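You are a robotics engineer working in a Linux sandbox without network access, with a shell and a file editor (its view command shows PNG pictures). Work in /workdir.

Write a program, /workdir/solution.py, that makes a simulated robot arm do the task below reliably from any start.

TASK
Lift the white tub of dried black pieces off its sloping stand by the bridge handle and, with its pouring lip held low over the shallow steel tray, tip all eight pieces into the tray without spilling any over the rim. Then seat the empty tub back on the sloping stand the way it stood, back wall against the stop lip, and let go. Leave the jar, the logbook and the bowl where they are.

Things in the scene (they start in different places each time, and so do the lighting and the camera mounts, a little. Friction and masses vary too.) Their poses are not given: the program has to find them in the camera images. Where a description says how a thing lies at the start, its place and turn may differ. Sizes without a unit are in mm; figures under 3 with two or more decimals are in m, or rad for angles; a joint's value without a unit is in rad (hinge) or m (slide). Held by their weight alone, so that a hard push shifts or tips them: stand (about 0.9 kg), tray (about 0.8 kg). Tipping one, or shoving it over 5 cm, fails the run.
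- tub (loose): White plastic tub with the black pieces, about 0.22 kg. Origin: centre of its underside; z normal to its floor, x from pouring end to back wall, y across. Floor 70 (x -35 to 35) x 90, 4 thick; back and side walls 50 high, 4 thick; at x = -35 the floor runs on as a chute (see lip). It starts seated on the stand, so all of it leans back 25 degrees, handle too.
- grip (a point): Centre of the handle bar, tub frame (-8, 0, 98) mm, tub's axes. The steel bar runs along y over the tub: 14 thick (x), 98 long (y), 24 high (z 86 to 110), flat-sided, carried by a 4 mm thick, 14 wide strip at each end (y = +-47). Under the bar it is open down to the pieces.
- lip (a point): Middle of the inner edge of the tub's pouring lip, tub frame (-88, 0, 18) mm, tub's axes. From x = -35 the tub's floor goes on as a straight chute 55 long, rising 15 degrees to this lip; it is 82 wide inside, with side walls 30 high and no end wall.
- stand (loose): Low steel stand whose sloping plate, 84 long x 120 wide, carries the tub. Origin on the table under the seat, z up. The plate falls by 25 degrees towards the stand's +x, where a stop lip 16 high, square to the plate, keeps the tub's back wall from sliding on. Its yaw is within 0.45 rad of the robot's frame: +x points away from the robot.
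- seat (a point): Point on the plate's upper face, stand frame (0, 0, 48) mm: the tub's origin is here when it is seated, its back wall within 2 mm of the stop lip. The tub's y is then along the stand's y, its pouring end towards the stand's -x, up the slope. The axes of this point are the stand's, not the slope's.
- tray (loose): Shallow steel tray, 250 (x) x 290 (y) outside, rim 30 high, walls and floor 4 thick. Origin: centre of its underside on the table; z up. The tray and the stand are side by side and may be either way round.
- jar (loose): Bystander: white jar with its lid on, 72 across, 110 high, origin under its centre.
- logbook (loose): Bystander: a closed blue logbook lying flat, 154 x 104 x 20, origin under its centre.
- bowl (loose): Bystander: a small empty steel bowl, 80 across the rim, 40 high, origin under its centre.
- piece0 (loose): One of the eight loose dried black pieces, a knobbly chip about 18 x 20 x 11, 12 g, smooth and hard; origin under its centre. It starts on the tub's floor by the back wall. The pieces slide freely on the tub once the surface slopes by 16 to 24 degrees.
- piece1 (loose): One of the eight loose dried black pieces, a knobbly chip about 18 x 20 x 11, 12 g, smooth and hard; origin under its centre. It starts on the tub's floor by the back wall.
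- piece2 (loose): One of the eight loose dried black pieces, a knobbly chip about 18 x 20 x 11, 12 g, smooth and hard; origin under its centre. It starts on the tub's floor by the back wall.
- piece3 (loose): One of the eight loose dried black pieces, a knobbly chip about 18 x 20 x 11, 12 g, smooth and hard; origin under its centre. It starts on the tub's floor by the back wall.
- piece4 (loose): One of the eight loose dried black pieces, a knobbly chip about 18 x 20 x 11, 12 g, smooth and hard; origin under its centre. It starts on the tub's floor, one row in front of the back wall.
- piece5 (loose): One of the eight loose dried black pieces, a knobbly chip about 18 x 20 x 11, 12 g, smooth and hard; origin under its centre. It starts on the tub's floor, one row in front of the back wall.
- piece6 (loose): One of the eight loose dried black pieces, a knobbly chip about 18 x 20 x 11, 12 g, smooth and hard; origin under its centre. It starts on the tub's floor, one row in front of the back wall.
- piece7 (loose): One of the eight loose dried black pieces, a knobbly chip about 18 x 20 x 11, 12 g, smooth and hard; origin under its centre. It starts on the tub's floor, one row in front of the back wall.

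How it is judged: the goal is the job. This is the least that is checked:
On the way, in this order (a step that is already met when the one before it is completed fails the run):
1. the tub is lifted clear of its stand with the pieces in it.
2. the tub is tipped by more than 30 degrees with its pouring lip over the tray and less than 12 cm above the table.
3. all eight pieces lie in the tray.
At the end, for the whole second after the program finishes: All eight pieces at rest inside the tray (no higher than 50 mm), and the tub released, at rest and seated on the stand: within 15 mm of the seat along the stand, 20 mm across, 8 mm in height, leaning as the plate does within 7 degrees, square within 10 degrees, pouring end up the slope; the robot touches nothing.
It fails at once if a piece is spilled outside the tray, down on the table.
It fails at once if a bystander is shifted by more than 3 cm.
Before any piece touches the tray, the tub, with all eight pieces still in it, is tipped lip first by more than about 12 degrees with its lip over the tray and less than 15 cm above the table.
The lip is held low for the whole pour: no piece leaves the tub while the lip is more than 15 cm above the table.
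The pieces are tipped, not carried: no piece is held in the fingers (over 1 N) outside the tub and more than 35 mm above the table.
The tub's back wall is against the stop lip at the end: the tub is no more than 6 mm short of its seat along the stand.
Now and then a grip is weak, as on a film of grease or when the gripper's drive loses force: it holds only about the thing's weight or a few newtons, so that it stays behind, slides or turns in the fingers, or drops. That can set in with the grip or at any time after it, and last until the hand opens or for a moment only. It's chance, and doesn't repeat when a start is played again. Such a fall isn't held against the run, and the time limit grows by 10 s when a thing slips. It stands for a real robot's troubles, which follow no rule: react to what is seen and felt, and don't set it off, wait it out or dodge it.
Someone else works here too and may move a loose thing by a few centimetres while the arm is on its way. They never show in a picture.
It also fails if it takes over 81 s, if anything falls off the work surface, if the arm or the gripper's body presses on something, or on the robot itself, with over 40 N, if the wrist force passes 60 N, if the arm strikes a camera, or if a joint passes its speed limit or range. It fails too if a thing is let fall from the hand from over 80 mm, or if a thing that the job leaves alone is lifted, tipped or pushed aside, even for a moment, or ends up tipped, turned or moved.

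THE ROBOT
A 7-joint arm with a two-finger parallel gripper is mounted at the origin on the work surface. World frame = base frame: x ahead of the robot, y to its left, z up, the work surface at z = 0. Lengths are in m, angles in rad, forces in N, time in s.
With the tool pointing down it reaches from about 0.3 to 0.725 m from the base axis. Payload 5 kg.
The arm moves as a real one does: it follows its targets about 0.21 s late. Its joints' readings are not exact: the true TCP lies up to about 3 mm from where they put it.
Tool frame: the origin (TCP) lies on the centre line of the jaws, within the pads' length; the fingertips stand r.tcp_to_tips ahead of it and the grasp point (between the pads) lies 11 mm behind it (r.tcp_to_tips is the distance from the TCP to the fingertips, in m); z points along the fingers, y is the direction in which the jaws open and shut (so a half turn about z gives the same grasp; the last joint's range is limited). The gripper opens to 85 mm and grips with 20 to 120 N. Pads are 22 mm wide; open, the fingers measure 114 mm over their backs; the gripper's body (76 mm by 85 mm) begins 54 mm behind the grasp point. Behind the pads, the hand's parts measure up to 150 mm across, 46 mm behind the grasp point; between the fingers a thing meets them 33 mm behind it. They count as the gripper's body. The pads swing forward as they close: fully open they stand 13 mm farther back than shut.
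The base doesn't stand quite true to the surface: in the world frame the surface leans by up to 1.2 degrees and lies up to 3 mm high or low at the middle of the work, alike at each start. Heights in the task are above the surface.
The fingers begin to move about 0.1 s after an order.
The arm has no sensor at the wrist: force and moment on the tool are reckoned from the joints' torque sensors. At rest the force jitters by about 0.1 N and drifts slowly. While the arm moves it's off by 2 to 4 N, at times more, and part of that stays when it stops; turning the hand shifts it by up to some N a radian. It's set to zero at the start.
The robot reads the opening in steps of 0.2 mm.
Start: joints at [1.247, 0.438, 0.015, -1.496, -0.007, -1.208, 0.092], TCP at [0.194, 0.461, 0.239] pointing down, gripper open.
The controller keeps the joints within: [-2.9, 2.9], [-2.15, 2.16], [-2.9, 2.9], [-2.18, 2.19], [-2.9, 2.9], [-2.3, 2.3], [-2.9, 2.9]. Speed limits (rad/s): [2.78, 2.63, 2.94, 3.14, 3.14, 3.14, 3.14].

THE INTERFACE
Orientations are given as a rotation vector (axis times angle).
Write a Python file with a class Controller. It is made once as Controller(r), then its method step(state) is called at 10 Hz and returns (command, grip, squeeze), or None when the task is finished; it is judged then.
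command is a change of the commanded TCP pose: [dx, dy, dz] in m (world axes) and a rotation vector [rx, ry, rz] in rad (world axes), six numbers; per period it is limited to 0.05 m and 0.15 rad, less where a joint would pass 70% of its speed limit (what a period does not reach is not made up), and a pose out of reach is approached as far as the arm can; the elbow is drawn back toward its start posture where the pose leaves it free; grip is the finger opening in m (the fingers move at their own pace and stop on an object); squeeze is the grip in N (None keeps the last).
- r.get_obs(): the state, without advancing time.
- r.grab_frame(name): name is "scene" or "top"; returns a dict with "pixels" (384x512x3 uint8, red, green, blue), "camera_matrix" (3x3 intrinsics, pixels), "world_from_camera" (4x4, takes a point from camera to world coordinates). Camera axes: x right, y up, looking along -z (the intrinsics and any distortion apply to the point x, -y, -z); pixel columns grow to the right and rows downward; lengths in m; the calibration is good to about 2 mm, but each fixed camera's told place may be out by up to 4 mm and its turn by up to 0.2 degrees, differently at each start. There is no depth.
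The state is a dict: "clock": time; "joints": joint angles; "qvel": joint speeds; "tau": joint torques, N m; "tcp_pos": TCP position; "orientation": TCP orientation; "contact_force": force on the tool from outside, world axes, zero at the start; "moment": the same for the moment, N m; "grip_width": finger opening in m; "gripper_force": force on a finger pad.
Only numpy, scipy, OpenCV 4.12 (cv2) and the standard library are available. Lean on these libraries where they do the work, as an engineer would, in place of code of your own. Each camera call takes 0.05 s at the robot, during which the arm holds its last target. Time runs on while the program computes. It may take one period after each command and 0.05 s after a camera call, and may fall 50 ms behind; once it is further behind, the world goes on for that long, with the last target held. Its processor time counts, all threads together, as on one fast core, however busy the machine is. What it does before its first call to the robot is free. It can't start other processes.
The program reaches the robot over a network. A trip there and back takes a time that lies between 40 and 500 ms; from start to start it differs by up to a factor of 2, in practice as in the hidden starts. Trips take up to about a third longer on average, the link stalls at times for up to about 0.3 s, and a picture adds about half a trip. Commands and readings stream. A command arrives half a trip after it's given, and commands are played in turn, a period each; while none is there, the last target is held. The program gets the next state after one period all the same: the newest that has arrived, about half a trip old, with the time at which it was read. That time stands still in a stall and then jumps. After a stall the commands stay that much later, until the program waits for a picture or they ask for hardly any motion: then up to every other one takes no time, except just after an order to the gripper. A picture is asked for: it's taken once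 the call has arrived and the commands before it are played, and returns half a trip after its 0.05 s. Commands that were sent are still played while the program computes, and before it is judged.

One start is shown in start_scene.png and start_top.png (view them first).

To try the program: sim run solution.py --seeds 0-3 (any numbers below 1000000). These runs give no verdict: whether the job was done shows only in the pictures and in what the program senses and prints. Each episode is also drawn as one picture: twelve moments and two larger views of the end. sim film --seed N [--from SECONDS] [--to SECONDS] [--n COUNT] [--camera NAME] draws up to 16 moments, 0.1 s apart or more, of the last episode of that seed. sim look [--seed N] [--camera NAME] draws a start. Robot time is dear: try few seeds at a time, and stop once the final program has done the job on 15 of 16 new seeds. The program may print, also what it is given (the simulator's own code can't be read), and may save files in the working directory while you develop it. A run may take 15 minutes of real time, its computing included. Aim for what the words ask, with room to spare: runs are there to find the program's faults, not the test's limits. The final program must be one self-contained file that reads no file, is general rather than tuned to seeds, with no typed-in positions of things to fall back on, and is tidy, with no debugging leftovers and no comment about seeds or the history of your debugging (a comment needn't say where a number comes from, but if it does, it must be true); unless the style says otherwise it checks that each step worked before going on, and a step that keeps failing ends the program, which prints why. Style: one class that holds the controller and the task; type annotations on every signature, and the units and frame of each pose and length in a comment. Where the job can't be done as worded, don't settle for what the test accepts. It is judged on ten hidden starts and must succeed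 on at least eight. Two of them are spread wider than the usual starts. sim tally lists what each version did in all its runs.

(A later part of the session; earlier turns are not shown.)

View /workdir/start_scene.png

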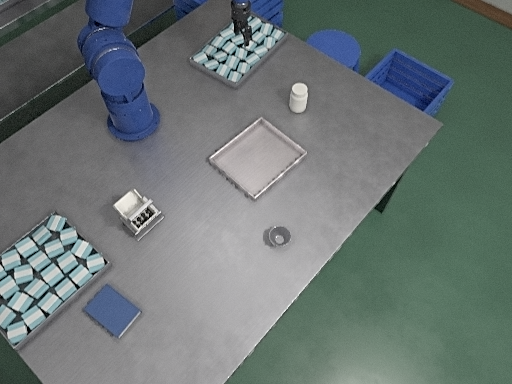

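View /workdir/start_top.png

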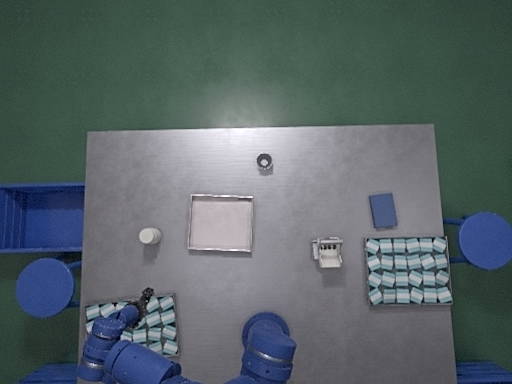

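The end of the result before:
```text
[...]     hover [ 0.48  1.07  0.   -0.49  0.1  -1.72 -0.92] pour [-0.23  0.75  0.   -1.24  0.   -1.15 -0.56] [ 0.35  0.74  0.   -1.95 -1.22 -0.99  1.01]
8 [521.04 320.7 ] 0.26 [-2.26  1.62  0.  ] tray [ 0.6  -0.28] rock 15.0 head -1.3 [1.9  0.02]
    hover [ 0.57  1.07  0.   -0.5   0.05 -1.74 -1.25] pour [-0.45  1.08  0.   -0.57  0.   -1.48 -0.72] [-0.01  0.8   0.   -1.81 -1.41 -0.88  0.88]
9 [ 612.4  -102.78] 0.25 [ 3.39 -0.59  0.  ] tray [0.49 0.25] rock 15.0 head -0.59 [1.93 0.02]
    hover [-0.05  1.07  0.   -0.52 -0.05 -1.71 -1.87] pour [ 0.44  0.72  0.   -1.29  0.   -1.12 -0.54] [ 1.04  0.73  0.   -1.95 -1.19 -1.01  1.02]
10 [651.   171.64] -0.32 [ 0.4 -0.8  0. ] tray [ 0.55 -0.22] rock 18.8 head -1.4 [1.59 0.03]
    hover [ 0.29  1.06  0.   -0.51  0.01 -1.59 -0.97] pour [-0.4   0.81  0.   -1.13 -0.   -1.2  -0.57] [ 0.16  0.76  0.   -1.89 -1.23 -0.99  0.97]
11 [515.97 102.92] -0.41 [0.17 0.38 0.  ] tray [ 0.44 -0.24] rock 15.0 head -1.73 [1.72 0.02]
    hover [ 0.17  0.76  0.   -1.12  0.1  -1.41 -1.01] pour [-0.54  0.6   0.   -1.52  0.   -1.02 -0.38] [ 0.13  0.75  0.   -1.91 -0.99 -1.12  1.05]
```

```bash
cd /workdir; mkdir -p logs; cat > dev/wrap.py <<'E'
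import sys,pickle,hashlib,os
sys.path.insert(0,'/workdir')
import numpy as np, solution as S
class Rec:
    def __init__(s,r,o): s.r=r; s.o=o; s.pics=[]
    def get_obs(s): return s.r.get_obs()
    def grab_frame(s,n):
        f=s.r.grab_frame(n); o=s.o
        s.pics.append(dict(name=n,frame=f,state=dict(o.state),phase=o.phase(),**{k:getattr(o,k) for k in ('tub','stand','tray','grasp','felt','camera_shift','jaw_side','poured')})); return f
class Controller(S.Controller):
    def __init__(s,r):
        s.log=[]; super().__init__(Rec(r,s))
    def phase(s):
        g=s.job; n=[]
        f=sys._getframe()
        while f:
            if f.f_code.co_filename.endswith('solution.py'): n.insert(0,f.f_code.co_name)
            f=f.f_back
        if len(n)>1: return '/'.join(n[2:-1])
        n=[]
        while g is not None and g.gi_frame is not None:
            n.append(f'{g.gi_code.co_name}:{g.gi_frame.f_lineno}'); g=g.gi_yieldfrom
        return '/'.join(x for x in n[1:] if not x.startswith('_wait'))
    def tamper(s,out): return out
    def step(s,st):
        out=super().step(st)
        if out is not None: out=s.tamper(out)
        s.log.append((dict(st),s.target,s.opening,s.phase(),s._jaw_moment()))
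        if out is None:
            h=hashlib.md5(np.asarray(s.robot.pics[1]['frame']['world_from_camera']).tobytes()).hexdigest()[:4]
            k=0
            while os.path.exists(f'/workdir/logs/{h}_{k}.pkl'): k+=1
            pickle.dump((s.log,s.robot.pics),open(f'/workdir/logs/{h}_{k}.pkl','wb')); print('log',f'{h}_{k}','felt',(s.felt*1000).round(1))
        return out
E
cat > dev/lg.py <<'E'
import sys,pickle,numpy as np
from scipy.spatial.transform import Rotation as Rot
np.set_printoptions(precision=1,suppress=True,linewidth=200)
log,pics=pickle.load(open(f'/workdir/logs/{sys.argv[1]}.pkl','rb'))
a,b=(float(x) for x in sys.argv[2:4]) if len(sys.argv)>2 else (-1,-1)
last=''
for st,T,g,ph,m in log:
    if a<=st['clock']<=b or (a<0 and ph!=last):
        print(f"{st['clock']:.2f}",(st['tcp_pos']*1000).round(0),(T[:3,3]-st['tcp_pos'])*1000,'F',st['contact_force'],f"m {m:.2f} g {g*1000:.0f} w {st['grip_width']*1000:.1f} f {st['gripper_force']:.0f}",ph)
    last=ph
Q=np.array([l[0]['joints'] for l in log]); print(Q.min(0).round(2).tolist(),Q.max(0).round(2).tolist())
E
sim run dev/wrap.py --seeds 10; sim run dev/wrap.py --seeds 1
```

```text
seed 10: ran (38.58 s, 2.27 s of it while the program computed)
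  peaks (forces smoothed over 0.04 s; joint_speed as a share of its limit): {'wrist_N': 11.91, 'joint_speed': 0.31}
  printed:
    DBG track tub [ 0.4 -0.6  0.   0.   0.  -1.4] 0.4
    DBG track tub [ 1.2 -0.8  0.   0.   0.  -2.1] 0.41
    DBG track tray [ 5.6 -0.4  0.   0.   0.  -0. ] 0.33
    DBG track stand [ 0.5 -1.   0.   0.   0.   0.7] 0.3
    Done: the pieces are in the tray and the empty tub is seated.
    log a661_0 felt [11.8 -3.9 -0.9]
seed 10 drawn, picture: /workdir/pics/film_14_10.png
1 run
seed 1: ran (17.5 s, 1.97 s of it while the program computed)
  peaks (forces smoothed over 0.04 s; joint_speed as a share of its limit): {'wrist_N': 14.21, 'joint_speed': 0.46}
  printed:
    DBG track tub [-0.8  2.   0.   0.   0.  -0.8] 0.32
    DBG track tub [ 0.4  1.   0.   0.   0.  -2. ] 0.31
    11.7 s: the grip on the handle has given way
    Done: the pieces are in the tray and the empty tub is seated.
    log d5ce_0 felt [ 9.4  4.2 -1.8]
seed 1 drawn, picture: /workdir/pics/film_15_1.png
1 run
```

```bash
cd /workdir; python3 dev/lg.py a661_0; python3 dev/lg.py a661_0 7.5 13.5;  python3 dev/lg.py a661_0 26.5 34.5; python3 dev/lg.py d5ce_0 8 13
```

View /workdir/pics/film_14_10.png

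```text
0.00 [194. 460. 239.] [ 2.3 -1.4 -0.3] F [0. 0. 0.] m -0.00 g 85 w 85.5 f 0 _pick_up:147/_straddle:170/_move:432/_follow:424
4.15 [659. 175. 193.] [ 25.2 -14.8  -8.7] F [-0.9 -0.7  0.2] m -0.23 g 85 w 85.0 f 0 _pick_up:147/_straddle:171/_settle:439
4.86 [684. 161. 186.] [-0.1 -0.6 -2.6] F [-2.3 -0.6 -0.8] m -0.24 g 85 w 85.0 f 0 _pick_up:147/_straddle:175/_move:432/_follow:424
6.61 [683. 161. 140.] [ -0.2   0.  -11.3] F [-0.4 -0.2  0.8] m -0.23 g 85 w 85.0 f 0 _pick_up:147/_straddle:176/_settle:439
6.91 [683. 161. 131.] [-0.1 -0.2 -1.4] F [-0.7  0.1  0.1] m -0.20 g 75 w 85.0 f 0 _pick_up:149/_feel_for_bar:184/_follow:424
7.81 [683. 161. 130.] [-0.2 -0.2 -0.4] F [-0.7 -0.1 -0.2] m -0.16 g 46 w 76.4 f 0 _pick_up:149/_feel_for_bar:185
8.11 [683. 161. 129.] [-1.8  0.3  0.4] F [-1.5  0.1  0.3] m -0.32 g 46 w 46.0 f 0 _pick_up:149/_feel_for_bar:193
8.41 [682. 161. 127.] [-5.   1.5  2.7] F [-0.3  0.3  0.8] m -0.23 g 46 w 46.0 f 0 _pick_up:153/_follow:424
9.81 [669. 166. 144.] [-1.8  0.1  1.3] F [-0.1 -0.9 -0.2] m -0.36 g 17 w 18.5 f 3 _pick_up:156/_settle:439
9.91 [668. 166. 145.] [-0.9 -0.3  0.5] F [-1.5 -0.5  0.5] m -0.52 g 0 w 17.7 f 11 _pick_up:158
10.51 [667. 167. 147.] [ 0.5 -1.2 -0.3] F [-4.   0.   6.5] m 0.94 g 0 w 14.2 f 78 _pick_up:163/_move:432/_follow:424
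11.51 [668. 166. 176.] [-0.5 -0.1  9.2] F [-0.4 -0.6 -2.7] m -0.22 g 0 w 12.4 f 78 _pick_up:164/_settle:439
11.81 [667. 166. 185.] [-0.9 -1.9  0.4] F [-1.1  0.1 -3.9] m -0.19 g 0 w 12.4 f 78 _pour:202/_move:432/_follow:424
14.67 [ 562. -258.  150.] [ -4.4 -23.2  -2.7] F [-0.1  0.7 -3.9] m -0.19 g 0 w 12.4 f 78 _pour:203/_settle:439
15.17 [ 557. -282.  147.] [ 0.1  0.6 -0.4] F [ 0.8  0.9 -4. ] m -0.05 g 0 w 12.4 f 78 _pour:208/_follow:424
19.53 [ 544. -199.  146.] [-1.5  1.1 -0. ] F [-0.  -1.7 -2.7] m 1.19 g 0 w 12.2 f 84 _pour:209
20.52 [ 543. -197.  146.] [-0.2 -1.5  0. ] F [ 0.7 -0.6 -2.6] m 0.99 g 0 w 12.2 f 84 _pour:210/_follow:424
22.73 [ 555. -281.  153.] [ 2.9  1.3 -5.7] F [ 0.1  1.3 -2.2] m -0.19 g 0 w 12.2 f 84 _seat:215/_move:432/_follow:424
25.23 [591. 170. 188.] [ 1.4 20.4  1.7] F [-0.5 -1.  -2.3] m -0.14 g 0 w 12.2 f 84 _seat:216/_settle:439
25.53 [592. 191. 190.] [ 2.  -0.7 -0.3] F [ 0.7 -0.1 -2.9] m 0.09 g 0 w 12.2 f 84 _seat:221/_move:432/_follow:424
27.02 [639. 177. 190.] [20.5 -8.4 -1.7] F [-1.2  0.3 -2.8] m -0.26 g 0 w 12.2 f 84 _seat:222/_touch_down:236/_move:432/_follow:424
27.93 [660. 168. 167.] [  0.    0.9 -10.5] F [-0.5  0.4 -3.4] m -0.08 g 0 w 12.2 f 84 _seat:222/_touch_down:238/_settle:439
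28.43 [660. 167. 157.] [-0.4  1.3 -0.8] F [-0.6  0.9 -2.4] m -0.22 g 0 w 12.2 f 84 _seat:222/_touch_down:243
28.93 [658. 169. 156.] [ 1.4 -0.1 -0.8] F [-0.3 -0.4  1.9] m -0.20 g 16 w 12.2 f 84 _seat:226/_follow:424
30.23 [682. 164. 137.] [ 5.3 -5.2 -5. ] F [ 0.1 -0.8 -0.7] m 0.09 g 34 w 33.0 f 0 _seat:228
30.52 [687. 159. 133.] [ 0.5 -0.2 -1.3] F [-0.3  0.7  0.8] m -0.25 g 34 w 34.0 f 0 _seat:229/_move:432/_follow:424
31.82 [703. 155. 125.] [ 2.7 -1.2 -1.8] F [ 0.1 -0.2  0.5] m -0.02 g 34 w 34.0 f 0 _seat:230
32.22 [705. 154. 124.] [-0.4 -0.2 -0.4] F [-0.  -0.6 -1.1] m 0.19 g 34 w 34.0 f 0 _seat:231/_move:432/_follow:424
33.02 [699. 154. 124.] [-4.4  2.8  4.6] F [ 0.5 -0.7 -0.1] m -0.06 g 85 w 34.0 f 0 _withdraw:256
33.52 [695. 158. 129.] [-0.1 -0.7  2.4] F [-1.  -0.6 -0.8] m -0.12 g 85 w 69.1 f 0 _withdraw:257/_move:432/_follow:424
34.23 [696. 159. 158.] [-3.9 -0.5 25.4] F [-1.8 -1.8  0.3] m -0.24 g 85 w 85.0 f 0 _withdraw:258/_move:432/_follow:424
36.33 [235. 436. 236.] [-40.7  24.7   3.2] F [-1.2  0.6  1.5] m -0.30 g 85 w 85.0 f 0 _withdraw:259/_settle:439
37.12 [194. 461. 239.] [ 0.4 -0.8 -0.5] F [-0.7 -0.2  0.4] m -0.15 g 85 w 85.0 f 0 
[-0.48, 0.4, -0.68, -1.69, -0.61, -1.69, -0.89] [1.25, 1.08, 0.43, -0.56, 0.02, -0.61, 0.57]
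7.61 [683. 161. 130.] [-0.2 -0.3 -0.5] F [-1.1 -0.1  0.4] m -0.26 g 56 w 85.0 f 0 _pick_up:149/_feel_for_bar:184/_follow:424
7.71 [683. 161. 130.] [-0.2 -0.3 -0.5] F [-1.  -0.2  0.4] m -0.23 g 46 w 85.0 f 0 _pick_up:149/_feel_for_bar:184/_follow:424
7.81 [683. 161. 130.] [-0.2 -0.2 -0.4] F [-0.7 -0.1 -0.2] m -0.16 g 46 w 76.4 f 0 _pick_up:149/_feel_for_bar:185
7.91 [683. 161. 129.] [-0.1 -0.3 -0.3] F [-1.6 -0.2  0.3] m -0.33 g 46 w 66.0 f 0 _pick_up:149/_feel_for_bar:185
8.01 [683. 161. 129.] [-0.  -0.3 -0. ] F [-1.4 -0.4  0.6] m -0.32 g 46 w 51.3 f 0 _pick_up:149/_feel_for_bar:185
8.11 [683. 161. 129.] [-1.8  0.3  0.4] F [-1.5  0.1  0.3] m -0.32 g 46 w 46.0 f 0 _pick_up:149/_feel_for_bar:193
8.21 [683. 161. 129.] [-3.7  1.   0.7] F [-1.   0.2  0.5] m -0.29 g 46 w 46.0 f 0 _pick_up:149/_feel_for_bar:193
8.31 [682. 161. 129.] [-5.5  1.6  1.1] F [-0.3  0.   1.8] m -0.36 g 46 w 46.0 f 0 _pick_up:149/_feel_for_bar:193
8.41 [682. 161. 127.] [-5.   1.5  2.7] F [-0.3  0.3  0.8] m -0.23 g 46 w 46.0 f 0 _pick_up:153/_follow:424
8.51 [680. 162. 125.] [-3.3  1.2  5.8] F [-1.4 -1.   0.2] m -0.31 g 45 w 46.0 f 0 _pick_up:153/_follow:424
8.61 [678. 163. 126.] [-2.3  0.6  6.1] F [-1.7 -0.9  2.1] m -0.62 g 43 w 46.0 f 0 _pick_up:153/_follow:424
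8.71 [677. 165. 129.] [-1.9 -1.2  4.8] F [-1.4  0.1 -0.3] m -0.19 g 41 w 45.7 f 0 _pick_up:153/_follow:424
8.81 [678. 164. 131.] [-2.8 -0.4  4.1] F [-2.5 -1.6 -0.7] m -0.21 g 38 w 44.5 f 0 _pick_up:153/_follow:424
8.91 [678. 163. 132.] [-3.9  0.7  5.2] F [-1.6 -1.1  0.2] m -0.27 g 35 w 42.9 f 0 _pick_up:153/_follow:424
9.01 [678. 163. 132.] [-5.   1.   7.1] F [-1.3 -1.   0.2] m -0.24 g 32 w 40.6 f 0 _pick_up:153/_follow:424
9.11 [677. 163. 132.] [-5.5  1.7  8.7] F [-0.7 -1.7 -0.8] m -0.04 g 28 w 37.8 f 0 _pick_up:153/_follow:424
9.21 [674. 162. 133.] [-3.8  3.2  8.8] F [-1.2 -0.9 -1.8] m 0.07 g 25 w 34.8 f 0 _pick_up:153/_follow:424
9.31 [673. 162. 136.] [-4.2  3.6  7.3] F [ 0.3 -1.7 -2.7] m 0.06 g 22 w 31.5 f 0 _pick_up:153/_follow:424
9.41 [673. 164. 139.] [-4.7  1.8  5.6] F [ 0.7 -1.5 -0.6] m -0.15 g 20 w 28.4 f 1 _pick_up:153/_follow:424
9.51 [672. 165. 140.] [-4.3  0.7  4.5] F [ 0.4 -1.  -2.4] m 0.07 g 18 w 25.2 f 0 _pick_up:153/_follow:424
9.61 [671. 166. 142.] [-3.6  0.5  3.5] F [ 0.   0.5 -2.2] m -0.11 g 17 w 22.4 f 1 _pick_up:153/_follow:424
9.71 [670. 166. 143.] [-2.8  0.5  2.3] F [-0.1 -0.2  0.6] m -0.51 g 17 w 20.1 f 1 _pick_up:153/_follow:424
9.81 [669. 166. 144.] [-1.8  0.1  1.3] F [-0.1 -0.9 -0.2] m -0.36 g 17 w 18.5 f 3 _pick_up:156/_settle:439
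9.91 [668. 166. 145.] [-0.9 -0.3  0.5] F [-1.5 -0.5  0.5] m -0.52 g 0 w 17.7 f 11 _pick_up:158
10.01 [667. 167. 145.] [-0.4 -0.7  0. ] F [ 0.2 -1.7  1.8] m -0.53 g 0 w 17.3 f 13 _pick_up:158
10.11 [667. 167. 146.] [-0.1 -0.8 -0.2] F [-0.6 -1.8  1.6] m -0.59 g 0 w 17.3 f 12 _pick_up:158
10.20 [667. 167. 146.] [ 0.1 -0.9 -0.9] F [-2.3  0.7 11.3] m 0.85 g 0 w 14.4 f 78 _pick_up:158
10.31 [667. 167. 147.] [ 0.5 -1.2 -1.3] F [-3.4 -1.3  8. ] m 0.84 g 0 w 14.2 f 78 _pick_up:158
10.41 [667. 167. 147.] [ 0.5 -1.3 -1.3] F [-3.6 -1.4  8.6] m 0.80 g 0 w 14.2 f 78 _pick_up:158
10.51 [667. 167. 147.] [ 0.5 -1.2 -0.3] F [-4.   0.   6.5] m 0.94 g 0 w 14.2 f 78 _pick_up:163/_move:432/_follow:424
10.61 [667. 167. 147.] [ 0.4 -1.3  2.5] F [-3.8 -0.7  6.7] m 0.87 g 0 w 14.2 f 78 _pick_up:163/_move:432/_follow:424
10.71 [667. 168. 147.] [ 0.4 -1.4  6.9] F [-4.  -0.9  6.2] m 0.90 g 0 w 14.2 f 78 _pick_up:163/_move:432/_follow:424
10.81 [667. 168. 147.] [ 0.3 -1.5 12.3] F [-3.5 -0.6  6.7] m 0.75 g 0 w 14.2 f 78 _pick_up:163/_move:432/_follow:424
10.91 [666. 168. 147.] [ 0.9 -1.6 18. ] F [-4.   0.7  3.5] m 0.35 g 0 w 13.9 f 77 _pick_up:163/_move:432/_follow:424
11.01 [666. 168. 149.] [ 1.3 -1.4 22.3] F [-4.2  1.2  0.7] m 0.03 g 0 w 13.4 f 77 _pick_up:163/_move:432/_follow:424
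11.11 [667. 167. 153.] [ 0.  -0.8 23.7] F [-1.  -0.  -2.4] m -0.33 g 0 w 12.4 f 78 _pick_up:163/_move:432/_follow:424
11.21 [667. 167. 159.] [-0.  -0.6 22.8] F [-0.7 -0.6 -4.6] m -0.04 g 0 w 12.4 f 78 _pick_up:163/_move:432/_follow:424
11.31 [667. 167. 165.] [-0.2 -0.4 19.6] F [-0.6 -1.1 -3.7] m -0.12 g 0 w 12.4 f 78 _pick_up:163/_move:432/_follow:424
11.41 [667. 166. 171.] [-0.4 -0.2 14.6] F [ 0.1 -0.4 -3.2] m -0.11 g 0 w 12.4 f 78 _pick_up:163/_move:432/_follow:424
11.51 [668. 166. 176.] [-0.5 -0.1  9.2] F [-0.4 -0.6 -2.7] m -0.22 g 0 w 12.4 f 78 _pick_up:164/_settle:439
11.61 [668. 166. 181.] [-0.6  0.   4.9] F [-0.7 -0.4 -2.8] m -0.26 g 0 w 12.4 f 78 _pick_up:164/_settle:439
11.71 [668. 166. 183.] [-0.5  0.   2. ] F [-0.1 -0.  -3.6] m -0.08 g 0 w 12.4 f 78 _pick_up:164/_settle:439
11.81 [667. 166. 185.] [-0.9 -1.9  0.4] F [-1.1  0.1 -3.9] m -0.19 g 0 w 12.4 f 78 _pour:202/_move:432/_follow:424
12.37 [667. 167. 186.] [-1.9 -8.2 -1.1] F [-0.3 -0.5 -3.2] m -0.17 g 0 w 12.4 f 78 _pour:202/_move:432/_follow:424
12.47 [667. 167. 186.] [ -4.2 -17.7  -1.9] F [-0.3 -0.5 -3.2] m -0.18 g 0 w 12.4 f 78 _pour:202/_move:432/_follow:424
12.57 [667. 166. 187.] [ -7.6 -30.2  -3.6] F [-1.2  0.6 -4. ] m -0.23 g 0 w 12.4 f 78 _pour:202/_move:432/_follow:424
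12.67 [667. 164. 187.] [-10.8 -44.5  -6. ] F [-0.3 -0.5 -2.8] m -0.16 g 0 w 12.4 f 78 _pour:202/_move:432/_follow:424
12.77 [665. 162. 186.] [-13.8 -61.4  -5.7] F [ 0.4  0.6 -3.2] m -0.10 g 0 w 12.4 f 78 _pour:202/_move:432/_follow:424
12.86 [662. 153. 185.] [-16.8 -74.2  -6.7] F [-1.3 -0.2 -2.6] m -0.40 g 0 w 12.4 f 78 _pour:202/_move:432/_follow:424
12.97 [660. 139. 184.] [-20.2 -84.7  -8.3] F [-0.9  0.4 -2.8] m -0.33 g 0 w 12.4 f 78 _pour:202/_move:432/_follow:424
13.06 [657. 125. 183.] [-23.4 -97.   -9.6] F [-0.2  1.3 -4. ] m -0.12 g 0 w 12.4 f 78 _pour:202/_move:432/_follow:424
13.17 [652. 106. 182.] [ -25.7 -105.5  -10.7] F [-0.7 -0.9 -2.8] m -0.20 g 0 w 12.4 f 78 _pour:202/_move:432/_follow:424
13.26 [648.  87. 180.] [ -28.3 -115.7  -11.6] F [ 0.7  0.6 -4.5] m 0.14 g 0 w 12.4 f 78 _pour:202/_move:432/_follow:424
13.37 [642.  62. 178.] [ -29.5 -119.7  -12. ] F [-0.6  0.9 -4. ] m -0.13 g 0 w 12.4 f 78 _pour:202/_move:432/_follow:424
13.47 [636.  36. 176.] [ -30.6 -123.3  -12.5] F [-0.2 -0.1 -1.6] m -0.34 g 0 w 12.4 f 78 _pour:202/_move:432/_follow:424
[-0.48, 0.4, -0.68, -1.69, -0.61, -1.69, -0.89] [1.25, 1.08, 0.43, -0.56, 0.02, -0.61, 0.57]
26.52 [595. 190. 191.] [ 36.4 -12.1  -1.3] F [ 0.5 -1.  -2.7] m 0.10 g 0 w 12.2 f 84 _seat:221/_move:432/_follow:424
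26.62 [600. 190. 191.] [ 42.4 -15.6  -1.6] F [-1.1  0.5 -3.3] m -0.10 g 0 w 12.2 f 84 _seat:221/_move:432/_follow:424
26.73 [608. 188. 191.] [ 43.7 -16.2  -1.5] F [-1.6 -0.2 -1.8] m -0.36 g 0 w 12.2 f 84 _seat:221/_move:432/_follow:424
26.82 [617. 183. 191.] [ 39.7 -13.8  -1.3] F [-2.3 -0.4 -2.1] m -0.46 g 0 w 12.2 f 84 _seat:221/_move:432/_follow:424
26.93 [628. 180. 191.] [ 30.9 -11.1  -1.1] F [-1.  -1.3 -2.9] m -0.13 g 0 w 12.2 f 84 _seat:221/_move:432/_follow:424
27.02 [639. 177. 190.] [20.5 -8.4 -1.7] F [-1.2  0.3 -2.8] m -0.26 g 0 w 12.2 f 84 _seat:222/_touch_down:236/_move:432/_follow:424
27.12 [647. 175. 189.] [11.8 -5.9 -3.9] F [ 0.   0.3 -2.1] m -0.23 g 0 w 12.2 f 84 _seat:222/_touch_down:236/_move:432/_follow:424
27.23 [653. 173. 188.] [ 5.9 -4.1 -7.3] F [-0.6 -0.5 -2. ] m -0.31 g 0 w 12.2 f 84 _seat:222/_touch_down:236/_move:432/_follow:424
27.32 [656. 172. 188.] [  3.   -2.8 -12. ] F [-1.  -0.1 -2.8] m -0.25 g 0 w 12.2 f 84 _seat:222/_touch_down:236/_move:432/_follow:424
27.43 [657. 171. 187.] [  1.9  -2.1 -17.3] F [-1.6  0.5 -2.8] m -0.33 g 0 w 12.2 f 84 _seat:222/_touch_down:236/_move:432/_follow:424
27.52 [658. 170. 187.] [  1.9  -1.4 -22.2] F [-0.   0.1 -2.4] m -0.11 g 0 w 12.2 f 84 _seat:222/_touch_down:236/_move:432/_follow:424
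27.62 [659. 170. 185.] [  0.6  -1.8 -25. ] F [-1.5 -0.1 -1.9] m -0.33 g 0 w 12.2 f 84 _seat:222/_touch_down:236/_move:432/_follow:424
27.73 [660. 171. 180.] [ -0.8  -2.4 -22.4] F [ 1.4 -0.9 -1.8] m 0.05 g 0 w 12.2 f 84 _seat:222/_touch_down:236/_move:432/_follow:424
27.82 [659. 170. 173.] [  0.1  -0.9 -16.3] F [-1.1 -0.3 -2.4] m -0.25 g 0 w 12.2 f 84 _seat:222/_touch_down:236/_move:432/_follow:424
27.93 [660. 168. 167.] [  0.    0.9 -10.5] F [-0.5  0.4 -3.4] m -0.08 g 0 w 12.2 f 84 _seat:222/_touch_down:238/_settle:439
28.02 [660. 167. 162.] [-0.3  1.4 -6.2] F [-1.  -1.6 -2.1] m -0.27 g 0 w 12.2 f 84 _seat:222/_touch_down:238/_settle:439
28.12 [660. 167. 160.] [-0.4  1.6 -3.2] F [-0.3  0.3 -1. ] m -0.39 g 0 w 12.2 f 84 _seat:222/_touch_down:238/_settle:439
28.23 [660. 166. 158.] [-0.7  2.2 -1.6] F [-0.5 -0.5 -0.9] m -0.39 g 0 w 12.2 f 84 _seat:222/_touch_down:238/_settle:439
28.32 [660. 166. 157.] [-0.8  2.3 -1.1] F [-0.6 -0.6 -1.3] m -0.36 g 0 w 12.2 f 84 _seat:222/_touch_down:238/_settle:439
28.43 [660. 167. 157.] [-0.4  1.3 -0.8] F [-0.6  0.9 -2.4] m -0.22 g 0 w 12.2 f 84 _seat:222/_touch_down:243
28.52 [660. 168. 157.] [ 0.1  0.3 -0.8] F [-0.5  0.3 -1.3] m -0.35 g 0 w 12.2 f 84 _seat:222/_touch_down:243
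28.62 [659. 169. 156.] [ 0.5 -0.2 -0.7] F [-0.9  0.5 -2.1] m -0.30 g 0 w 12.2 f 84 _seat:222/_touch_down:243
28.73 [659. 169. 156.] [ 0.8 -0.2 -0.7] F [-0.9  0.8 -3. ] m -0.19 g 0 w 12.2 f 84 _seat:222/_touch_down:243
28.82 [658. 169. 156.] [ 1.  -0.  -0.7] F [-0.6  0.3 -1.6] m -0.34 g 0 w 12.2 f 84 _seat:222/_touch_down:243
28.93 [658. 169. 156.] [ 1.4 -0.1 -0.8] F [-0.3 -0.4  1.9] m -0.20 g 16 w 12.2 f 84 _seat:226/_follow:424
29.02 [659. 169. 156.] [ 2.5 -0.6 -1.6] F [-0.9  0.1 -1.7] m -0.21 g 17 w 12.2 f 84 _seat:226/_follow:424
29.12 [659. 169. 156.] [ 4.2 -1.5 -2.8] F [-0.9 -0.8 -2. ] m -0.14 g 18 w 12.2 f 84 _seat:226/_follow:424
29.23 [659. 169. 155.] [ 6.5 -2.3 -4.5] F [-0.8 -1.5 -0.4] m -0.27 g 20 w 16.2 f 0 _seat:226/_follow:424
29.32 [661. 169. 155.] [ 8.5 -3.3 -6.7] F [-0.8 -1.6 -1. ] m -0.20 g 22 w 17.0 f 0 _seat:226/_follow:424
29.43 [663. 169. 155.] [ 9.8 -4.6 -8.7] F [-0.6 -0.6  0.5] m -0.44 g 24 w 18.3 f 0 _seat:226/_follow:424
29.52 [666. 169. 153.] [ 10.4  -6.  -10.2] F [-0.2  0.6 -0.5] m -0.33 g 26 w 19.8 f 0 _seat:226/_follow:424
29.62 [667. 167. 152.] [ 12.1  -4.5 -11.4] F [ 0.1 -0.1  1.2] m -0.42 g 28 w 21.8 f 0 _seat:226/_follow:424
29.73 [670. 165. 150.] [ 12.4  -3.5 -12. ] F [-0.7 -1.  -0.4] m -0.10 g 30 w 23.9 f 0 _seat:226/_follow:424
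29.82 [672. 166. 146.] [ 12.   -5.6 -11.3] F [-1.  -0.7  0. ] m -0.20 g 32 w 26.1 f 0 _seat:226/_follow:424
29.93 [673. 165. 143.] [ 12.8  -5.5 -10. ] F [-0.8 -0.2  1.4] m -0.45 g 33 w 28.2 f 0 _seat:226/_follow:424
30.02 [675. 165. 141.] [12.  -5.2 -8.8] F [-1.3 -0.7  1.3] m -0.40 g 34 w 30.0 f 0 _seat:226/_follow:424
30.12 [679. 165. 139.] [ 8.4 -5.9 -7.1] F [-0.5 -0.7  0.5] m -0.18 g 34 w 31.7 f 0 _seat:226/_follow:424
30.23 [682. 164. 137.] [ 5.3 -5.2 -5. ] F [ 0.1 -0.8 -0.7] m 0.09 g 34 w 33.0 f 0 _seat:228
30.32 [685. 162. 135.] [ 2.7 -2.5 -3.2] F [-0.8  0.3  0.4] m -0.28 g 34 w 33.7 f 0 _seat:228
30.43 [687. 160. 134.] [ 1.1 -0.7 -1.8] F [-2.   0.5  0.4] m -0.46 g 34 w 34.0 f 0 _seat:228
30.52 [687. 159. 133.] [ 0.5 -0.2 -1.3] F [-0.3  0.7  0.8] m -0.25 g 34 w 34.0 f 0 _seat:229/_move:432/_follow:424
30.62 [688. 159. 133.] [ 0.8 -0.3 -1.4] F [-1.4  0.5  0.6] m -0.30 g 34 w 34.0 f 0 _seat:229/_move:432/_follow:424
30.73 [688. 159. 133.] [ 1.8 -0.2 -1.9] F [-2.5 -0.2  0.8] m -0.49 g 34 w 34.0 f 0 _seat:229/_move:432/_follow:424
30.82 [688. 158. 132.] [ 3.3 -0.2 -2.6] F [-1.5  0.4  0.8] m -0.37 g 34 w 34.0 f 0 _seat:229/_move:432/_follow:424
30.92 [689. 158. 132.] [ 4.8 -0.5 -3.2] F [-1.5  0.5  1.1] m -0.41 g 34 w 34.0 f 0 _seat:229/_move:432/_follow:424
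31.02 [689. 157. 132.] [ 6.3 -0.8 -3.6] F [-1.   0.2  2. ] m -0.40 g 34 w 34.0 f 0 _seat:229/_move:432/_follow:424
31.12 [690. 157. 131.] [ 7.6 -1.5 -4. ] F [-1.2  0.8  1.1] m -0.38 g 34 w 34.0 f 0 _seat:229/_move:432/_follow:424
31.23 [691. 158. 130.] [ 8.6 -2.7 -4. ] F [-1.9 -0.2 -0.4] m -0.17 g 34 w 34.0 f 0 _seat:229/_move:432/_follow:424
31.32 [693. 158. 130.] [ 8.3 -3.2 -4.5] F [-1.  -0.4 -0.2] m -0.05 g 34 w 34.0 f 0 _seat:229/_move:432/_follow:424
31.43 [695. 157. 129.] [ 7.9 -3.2 -4.4] F [-0.9 -0.6  0.1] m -0.03 g 34 w 34.0 f 0 _seat:229/_move:432/_follow:424
31.52 [697. 157. 128.] [ 7.1 -2.8 -3.9] F [-2.8 -0.7 -0.7] m -0.24 g 34 w 34.0 f 0 _seat:229/_move:432/_follow:424
31.62 [699. 156. 127.] [ 5.9 -2.3 -3.3] F [-2.   1.1  0.8] m -0.43 g 34 w 34.0 f 0 _seat:229/_move:432/_follow:424
31.73 [701. 155. 126.] [ 4.2 -1.7 -2.6] F [-0.9  0.4  0.6] m -0.23 g 34 w 34.0 f 0 _seat:229/_move:432/_follow:424
31.82 [703. 155. 125.] [ 2.7 -1.2 -1.8] F [ 0.1 -0.2  0.5] m -0.02 g 34 w 34.0 f 0 _seat:230
31.89 [704. 154. 125.] [ 1.8 -0.9 -1.4] F [-0.  -0.1  0.4] m -0.05 g 34 w 34.0 f 0 _seat:230
32.02 [705. 154. 124.] [ 0.6 -0.5 -0.8] F [ 0.8 -0.2 -1.2] m 0.31 g 34 w 34.0 f 0 _seat:230
32.12 [705. 154. 124.] [ 0.2 -0.4 -0.7] F [-0.2  0.1 -0.8] m 0.08 g 34 w 34.0 f 0 _seat:230
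32.22 [705. 154. 124.] [-0.4 -0.2 -0.4] F [-0.  -0.6 -1.1] m 0.19 g 34 w 34.0 f 0 _seat:231/_move:432/_follow:424
32.33 [706. 154. 124.] [-1.8  0.3  0.1] F [-0.6 -0.8 -0.4] m -0.02 g 34 w 34.0 f 0 _seat:231/_move:432/_follow:424
32.42 [706. 154. 124.] [-3.6  1.   0.9] F [-1.3 -0.7 -1.1] m -0.04 g 34 w 34.0 f 0 _seat:231/_move:432/_follow:424
32.52 [706. 153. 124.] [-5.6  1.8  1.9] F [-1.6 -0.6 -0.6] m -0.14 g 34 w 34.0 f 0 _seat:231/_move:432/_follow:424
32.62 [706. 153. 124.] [-7.7  2.4  2.8] F [-2.1 -0.5 -0.5] m -0.24 g 34 w 34.0 f 0 _seat:231/_move:432/_follow:424
32.68 [706. 153. 124.] [-9.5  3.   3.6] F [-2.1 -0.5 -0.2] m -0.29 g 34 w 34.0 f 0 _seat:231/_move:432/_follow:424
32.83 [705. 154. 124.] [-9.6  2.9  4.2] F [-0.3 -0.2  1.2] m -0.23 g 34 w 34.0 f 0 _seat:231/_move:432/_follow:424
32.92 [702. 154. 124.] [-6.8  2.9  4.5] F [-1.3  0.1  1. ] m -0.36 g 34 w 34.0 f 0 _seat:231/_move:432/_follow:424
33.02 [699. 154. 124.] [-4.4  2.8  4.6] F [ 0.5 -0.7 -0.1] m -0.06 g 85 w 34.0 f 0 _withdraw:256
33.12 [697. 154. 124.] [-2.2  2.7  4.7] F [-1.2 -1.1 -1.2] m -0.03 g 85 w 34.0 f 0 _withdraw:256
33.23 [696. 155. 125.] [-1.   2.4  3.4] F [-2.1 -1.1  0. ] m -0.35 g 85 w 34.0 f 0 _withdraw:256
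33.33 [695. 156. 127.] [-0.5  1.   1.3] F [-1.8 -0.2  0.4] m -0.30 g 85 w 39.9 f 0 _withdraw:256
33.42 [695. 157. 128.] [-0.3 -0.3  0. ] F [-2.   0.1 -0.1] m -0.29 g 85 w 54.6 f 0 _withdraw:256
33.52 [695. 158. 129.] [-0.1 -0.7  2.4] F [-1.  -0.6 -0.8] m -0.12 g 85 w 69.1 f 0 _withdraw:257/_move:432/_follow:424
33.62 [695. 158. 129.] [-0.  -0.7 10. ] F [-0.3 -0.8 -0.9] m -0.04 g 85 w 82.3 f 0 _withdraw:257/_move:432/_follow:424
33.73 [695. 158. 129.] [-0.4 -0.8 20.7] F [ 0.3 -1.  -1.3] m 0.11 g 85 w 85.0 f 0 _withdraw:257/_move:432/_follow:424
33.83 [695. 158. 129.] [-0.3 -0.8 32.9] F [ 0.1 -1.4 -1.2] m 0.05 g 85 w 85.0 f 0 _withdraw:257/_move:432/_follow:424
33.92 [695. 158. 131.] [-0.2 -0.8 41.9] F [ 1.1 -0.1 -0.1] m -0.01 g 85 w 85.0 f 0 _withdraw:257/_move:432/_follow:424
34.02 [695. 158. 137.] [-0.7 -0.7 43.6] F [-1.2 -0.1 -0.2] m -0.36 g 85 w 85.0 f 0 _withdraw:257/_move:432/_follow:424
34.12 [696. 158. 147.] [-1.2 -1.  36.6] F [-1.5 -0.4  0.1] m -0.29 g 85 w 85.0 f 0 _withdraw:257/_move:432/_follow:424
34.23 [696. 159. 158.] [-3.9 -0.5 25.4] F [-1.8 -1.8  0.3] m -0.24 g 85 w 85.0 f 0 _withdraw:258/_move:432/_follow:424
34.33 [695. 159. 169.] [-11.8   4.8  15.5] F [1.1 0.4 0.8] m 0.08 g 85 w 85.0 f 0 _withdraw:258/_move:432/_follow:424
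34.42 [695. 159. 177.] [-24.7  13.5   9.2] F [-0.9 -1.6  0.3] m -0.04 g 85 w 85.0 f 0 _withdraw:258/_move:432/_follow:424
[-0.48, 0.4, -0.68, -1.69, -0.61, -1.69, -0.89] [1.25, 1.08, 0.43, -0.56, 0.02, -0.61, 0.57]
8.47 [ 616. -173.  130.] [-0.  -0.1 -0.5] F [3.2 2.7 1. ] m -0.01 g 56 w 85.0 f 0 _pick_up:149/_feel_for_bar:184/_follow:424
8.57 [ 616. -173.  130.] [-0.  -0.1 -0.5] F [3.2 2.6 1.1] m -0.03 g 46 w 85.0 f 0 _pick_up:149/_feel_for_bar:184/_follow:424
8.67 [ 616. -173.  130.] [ 0.  -0.1 -0.5] F [3.1 2.7 1. ] m -0.02 g 46 w 76.4 f 0 _pick_up:149/_feel_for_bar:185
8.77 [ 616. -173.  130.] [ 0.  -0.1 -0.5] F [3.2 3.  1. ] m -0.00 g 46 w 66.0 f 0 _pick_up:149/_feel_for_bar:185
8.87 [ 616. -173.  130.] [ 0.1 -0.2 -0.4] F [2.7 3.  1.4] m -0.04 g 46 w 51.3 f 0 _pick_up:149/_feel_for_bar:185
8.97 [ 616. -173.  130.] [-1.6 -1.  -0. ] F [2.5 3.2 0.8] m -0.04 g 46 w 46.0 f 0 _pick_up:149/_feel_for_bar:193
9.06 [ 615. -173.  130.] [-3.2 -1.3  0.4] F [3.1 3.1 0.6] m -0.02 g 46 w 46.0 f 0 _pick_up:149/_feel_for_bar:193
9.17 [ 615. -174.  130.] [-4.8 -1.7  0.8] F [2.9 1.9 0.8] m -0.04 g 46 w 46.0 f 0 _pick_up:149/_feel_for_bar:193
9.27 [ 615. -174.  129.] [-6.  -2.6  1.8] F [ 2.2  3.6 -0.8] m 0.01 g 46 w 46.0 f 0 _pick_up:149/_feel_for_bar:193
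9.37 [ 613. -174.  127.] [-6.3 -3.5  4.2] F [ 2.1  2.9 -0.3] m -0.01 g 46 w 46.0 f 0 _pick_up:149/_feel_for_bar:193
9.47 [ 611. -174.  125.] [-4.4 -3.4  5.8] F [ 3.2  2.4 -1.4] m 0.04 g 46 w 46.0 f 0 _pick_up:153/_follow:424
9.56 [ 610. -174.  127.] [-3.6 -3.   5. ] F [ 2.6  3.5 -0.4] m 0.01 g 45 w 46.0 f 0 _pick_up:153/_follow:424
9.67 [ 610. -174.  130.] [-3.2 -2.6  3. ] F [ 3.2  2.9 -0.1] m 0.03 g 43 w 46.0 f 0 _pick_up:153/_follow:424
9.76 [ 609. -174.  131.] [-2.3 -2.7  2.5] F [ 1.6  3.8 -0. ] m -0.03 g 41 w 45.7 f 0 _pick_up:153/_follow:424
9.87 [ 608. -176.  132.] [-1.2 -1.1  2.7] F [ 1.2  2.8 -1.5] m 0.01 g 38 w 44.5 f 0 _pick_up:153/_follow:424
9.97 [ 607. -177.  132.] [-0.9 -0.4  3.7] F [ 1.   2.7 -2. ] m 0.01 g 35 w 42.9 f 0 _pick_up:153/_follow:424
10.07 [ 607. -177.  132.] [-1.2 -0.6  4.8] F [ 1.6  2.9 -1.7] m 0.01 g 32 w 40.6 f 0 _pick_up:153/_follow:424
10.16 [ 608. -177.  133.] [-1.6 -0.7  5.3] F [3.9 3.3 0.2] m -0.22 g 28 w 37.9 f 1 _pick_up:153/_follow:424
10.27 [ 608. -177.  134.] [-2.2 -0.7  5.2] F [ 3.2  3.5 -1.4] m -0.12 g 25 w 34.8 f 1 _pick_up:153/_follow:424
10.37 [ 608. -177.  135.] [-2.7 -0.8  5.1] F [ 4.6  3.8 -0.6] m -0.17 g 22 w 31.5 f 1 _pick_up:153/_follow:424
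10.47 [ 607. -177.  137.] [-1.4 -0.5  4.5] F [5.4 5.1 1.2] m -0.20 g 20 w 28.4 f 1 _pick_up:153/_follow:424
10.57 [ 606. -178.  138.] [-0.6 -0.1  3.7] F [ 4.1  4.9 -0.1] m -0.17 g 18 w 25.2 f 1 _pick_up:153/_follow:424
10.66 [ 605. -178.  139.] [-0.1  0.   3.1] F [ 4.6  3.8 -0.4] m -0.13 g 17 w 22.6 f 1 _pick_up:153/_follow:424
10.77 [ 604. -178.  140.] [0.4 0.2 2.1] F [ 3.8  3.  -1.3] m -0.09 g 17 w 20.1 f 1 _pick_up:153/_follow:424
10.86 [ 604. -178.  141.] [0.5 0.3 1.3] F [ 4.3  4.4 -1.3] m -0.02 g 17 w 18.5 f 0 _pick_up:156/_settle:439
10.97 [ 605. -178.  142.] [0.2 0.5 0.2] F [ 3.4  4.2 -2. ] m -0.03 g 0 w 17.3 f 0 _pick_up:158
11.07 [ 605. -179.  142.] [ 0.3  0.7 -0.3] F [ 3.9  4.4 -2.3] m -0.02 g 0 w 17.0 f 0 _pick_up:158
11.17 [ 605. -179.  143.] [ 0.3  0.8 -0.6] F [ 3.7  4.  -2.3] m -0.03 g 0 w 17.0 f 0 _pick_up:158
11.26 [ 605. -179.  143.] [ 0.3  0.9 -1.1] F [ 3.4  3.3 17.7] m 1.36 g 0 w 12.9 f 78 _pick_up:158
11.36 [ 604. -179.  144.] [ 0.7  1.  -1.7] F [-0.2  1.4  3.3] m 1.25 g 0 w 12.7 f 78 _pick_up:158
11.47 [ 604. -179.  144.] [ 1.   1.  -1.7] F [-0.9  0.7  9.3] m 1.81 g 0 w 12.5 f 77 _pick_up:158
11.57 [ 604. -179.  144.] [ 0.9  0.9 -0.7] F [ 1.9  2.1 -1.2] m 0.44 g 0 w 14.4 f 10 _pick_up:163/_move:432/_follow:424
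11.67 [ 604. -179.  144.] [ 0.9  0.9 -0.7] F [ 1.8  1.9 -1.3] m 0.39 g 85 w 14.4 f 9 _withdraw:256
11.77 [ 604. -179.  144.] [ 0.8  0.6 -0.6] F [ 1.5  2.2 -1.8] m 0.50 g 85 w 14.5 f 9 _withdraw:256
11.87 [ 604. -178.  143.] [ 0.5  0.1 -0.4] F [ 1.   0.4 -0.7] m 0.40 g 85 w 14.5 f 9 _withdraw:256
11.97 [ 605. -178.  143.] [ 0.3 -0.2 -0.3] F [ 3.2  1.9 -1.4] m -0.03 g 85 w 22.9 f 0 _withdraw:256
12.07 [ 605. -177.  143.] [ 0.3 -0.4 -0.3] F [ 3.2  1.7 -1.4] m -0.05 g 85 w 37.8 f 0 _withdraw:256
12.17 [ 605. -178.  143.] [ 0.7 -0.2  2.4] F [ 3.2  1.9 -1.2] m -0.02 g 85 w 52.8 f 0 _withdraw:257/_move:432/_follow:424
12.27 [ 605. -177.  143.] [1.9 0.3 9.9] F [ 2.6  1.8 -0.8] m -0.00 g 85 w 67.3 f 0 _withdraw:257/_move:432/_follow:424
12.37 [ 605. -177.  143.] [ 3.7  1.1 20.8] F [ 2.6  1.7 -0.6] m 0.00 g 85 w 80.9 f 0 _withdraw:257/_move:432/_follow:424
12.47 [ 605. -177.  143.] [ 5.6  2.  32.8] F [ 2.3  1.7 -0.4] m -0.00 g 85 w 85.0 f 0 _withdraw:257/_move:432/_follow:424
12.57 [ 606. -177.  145.] [ 5.8  2.2 41.7] F [ 2.   4.  -0.4] m -0.02 g 85 w 85.0 f 0 _withdraw:257/_move:432/_follow:424
12.67 [ 607. -176.  152.] [ 6.2  1.5 42.3] F [2.  4.4 0.4] m -0.03 g 85 w 85.0 f 0 _withdraw:257/_move:432/_follow:424
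12.77 [ 609. -176.  162.] [ 4.8  1.9 34.7] F [ 1.2  3.5 -1.5] m 0.01 g 85 w 85.0 f 0 _withdraw:257/_move:432/_follow:424
12.86 [ 610. -176.  173.] [ 1.6  3.8 24.5] F [ 1.7  4.1 -0.7] m 0.02 g 85 w 85.0 f 0 _withdraw:258/_move:432/_follow:424
12.97 [ 612. -175.  184.] [-4.5  9.8 13.9] F [ 2.3  3.2 -0.6] m 0.01 g 85 w 85.0 f 0 _withdraw:258/_move:432/_follow:424
[-0.24, 0.31, -0.08, -1.72, -0.26, -1.61, -2.07] [1.25, 0.96, 0.22, -0.75, 0.06, -1.15, 0.12]
```

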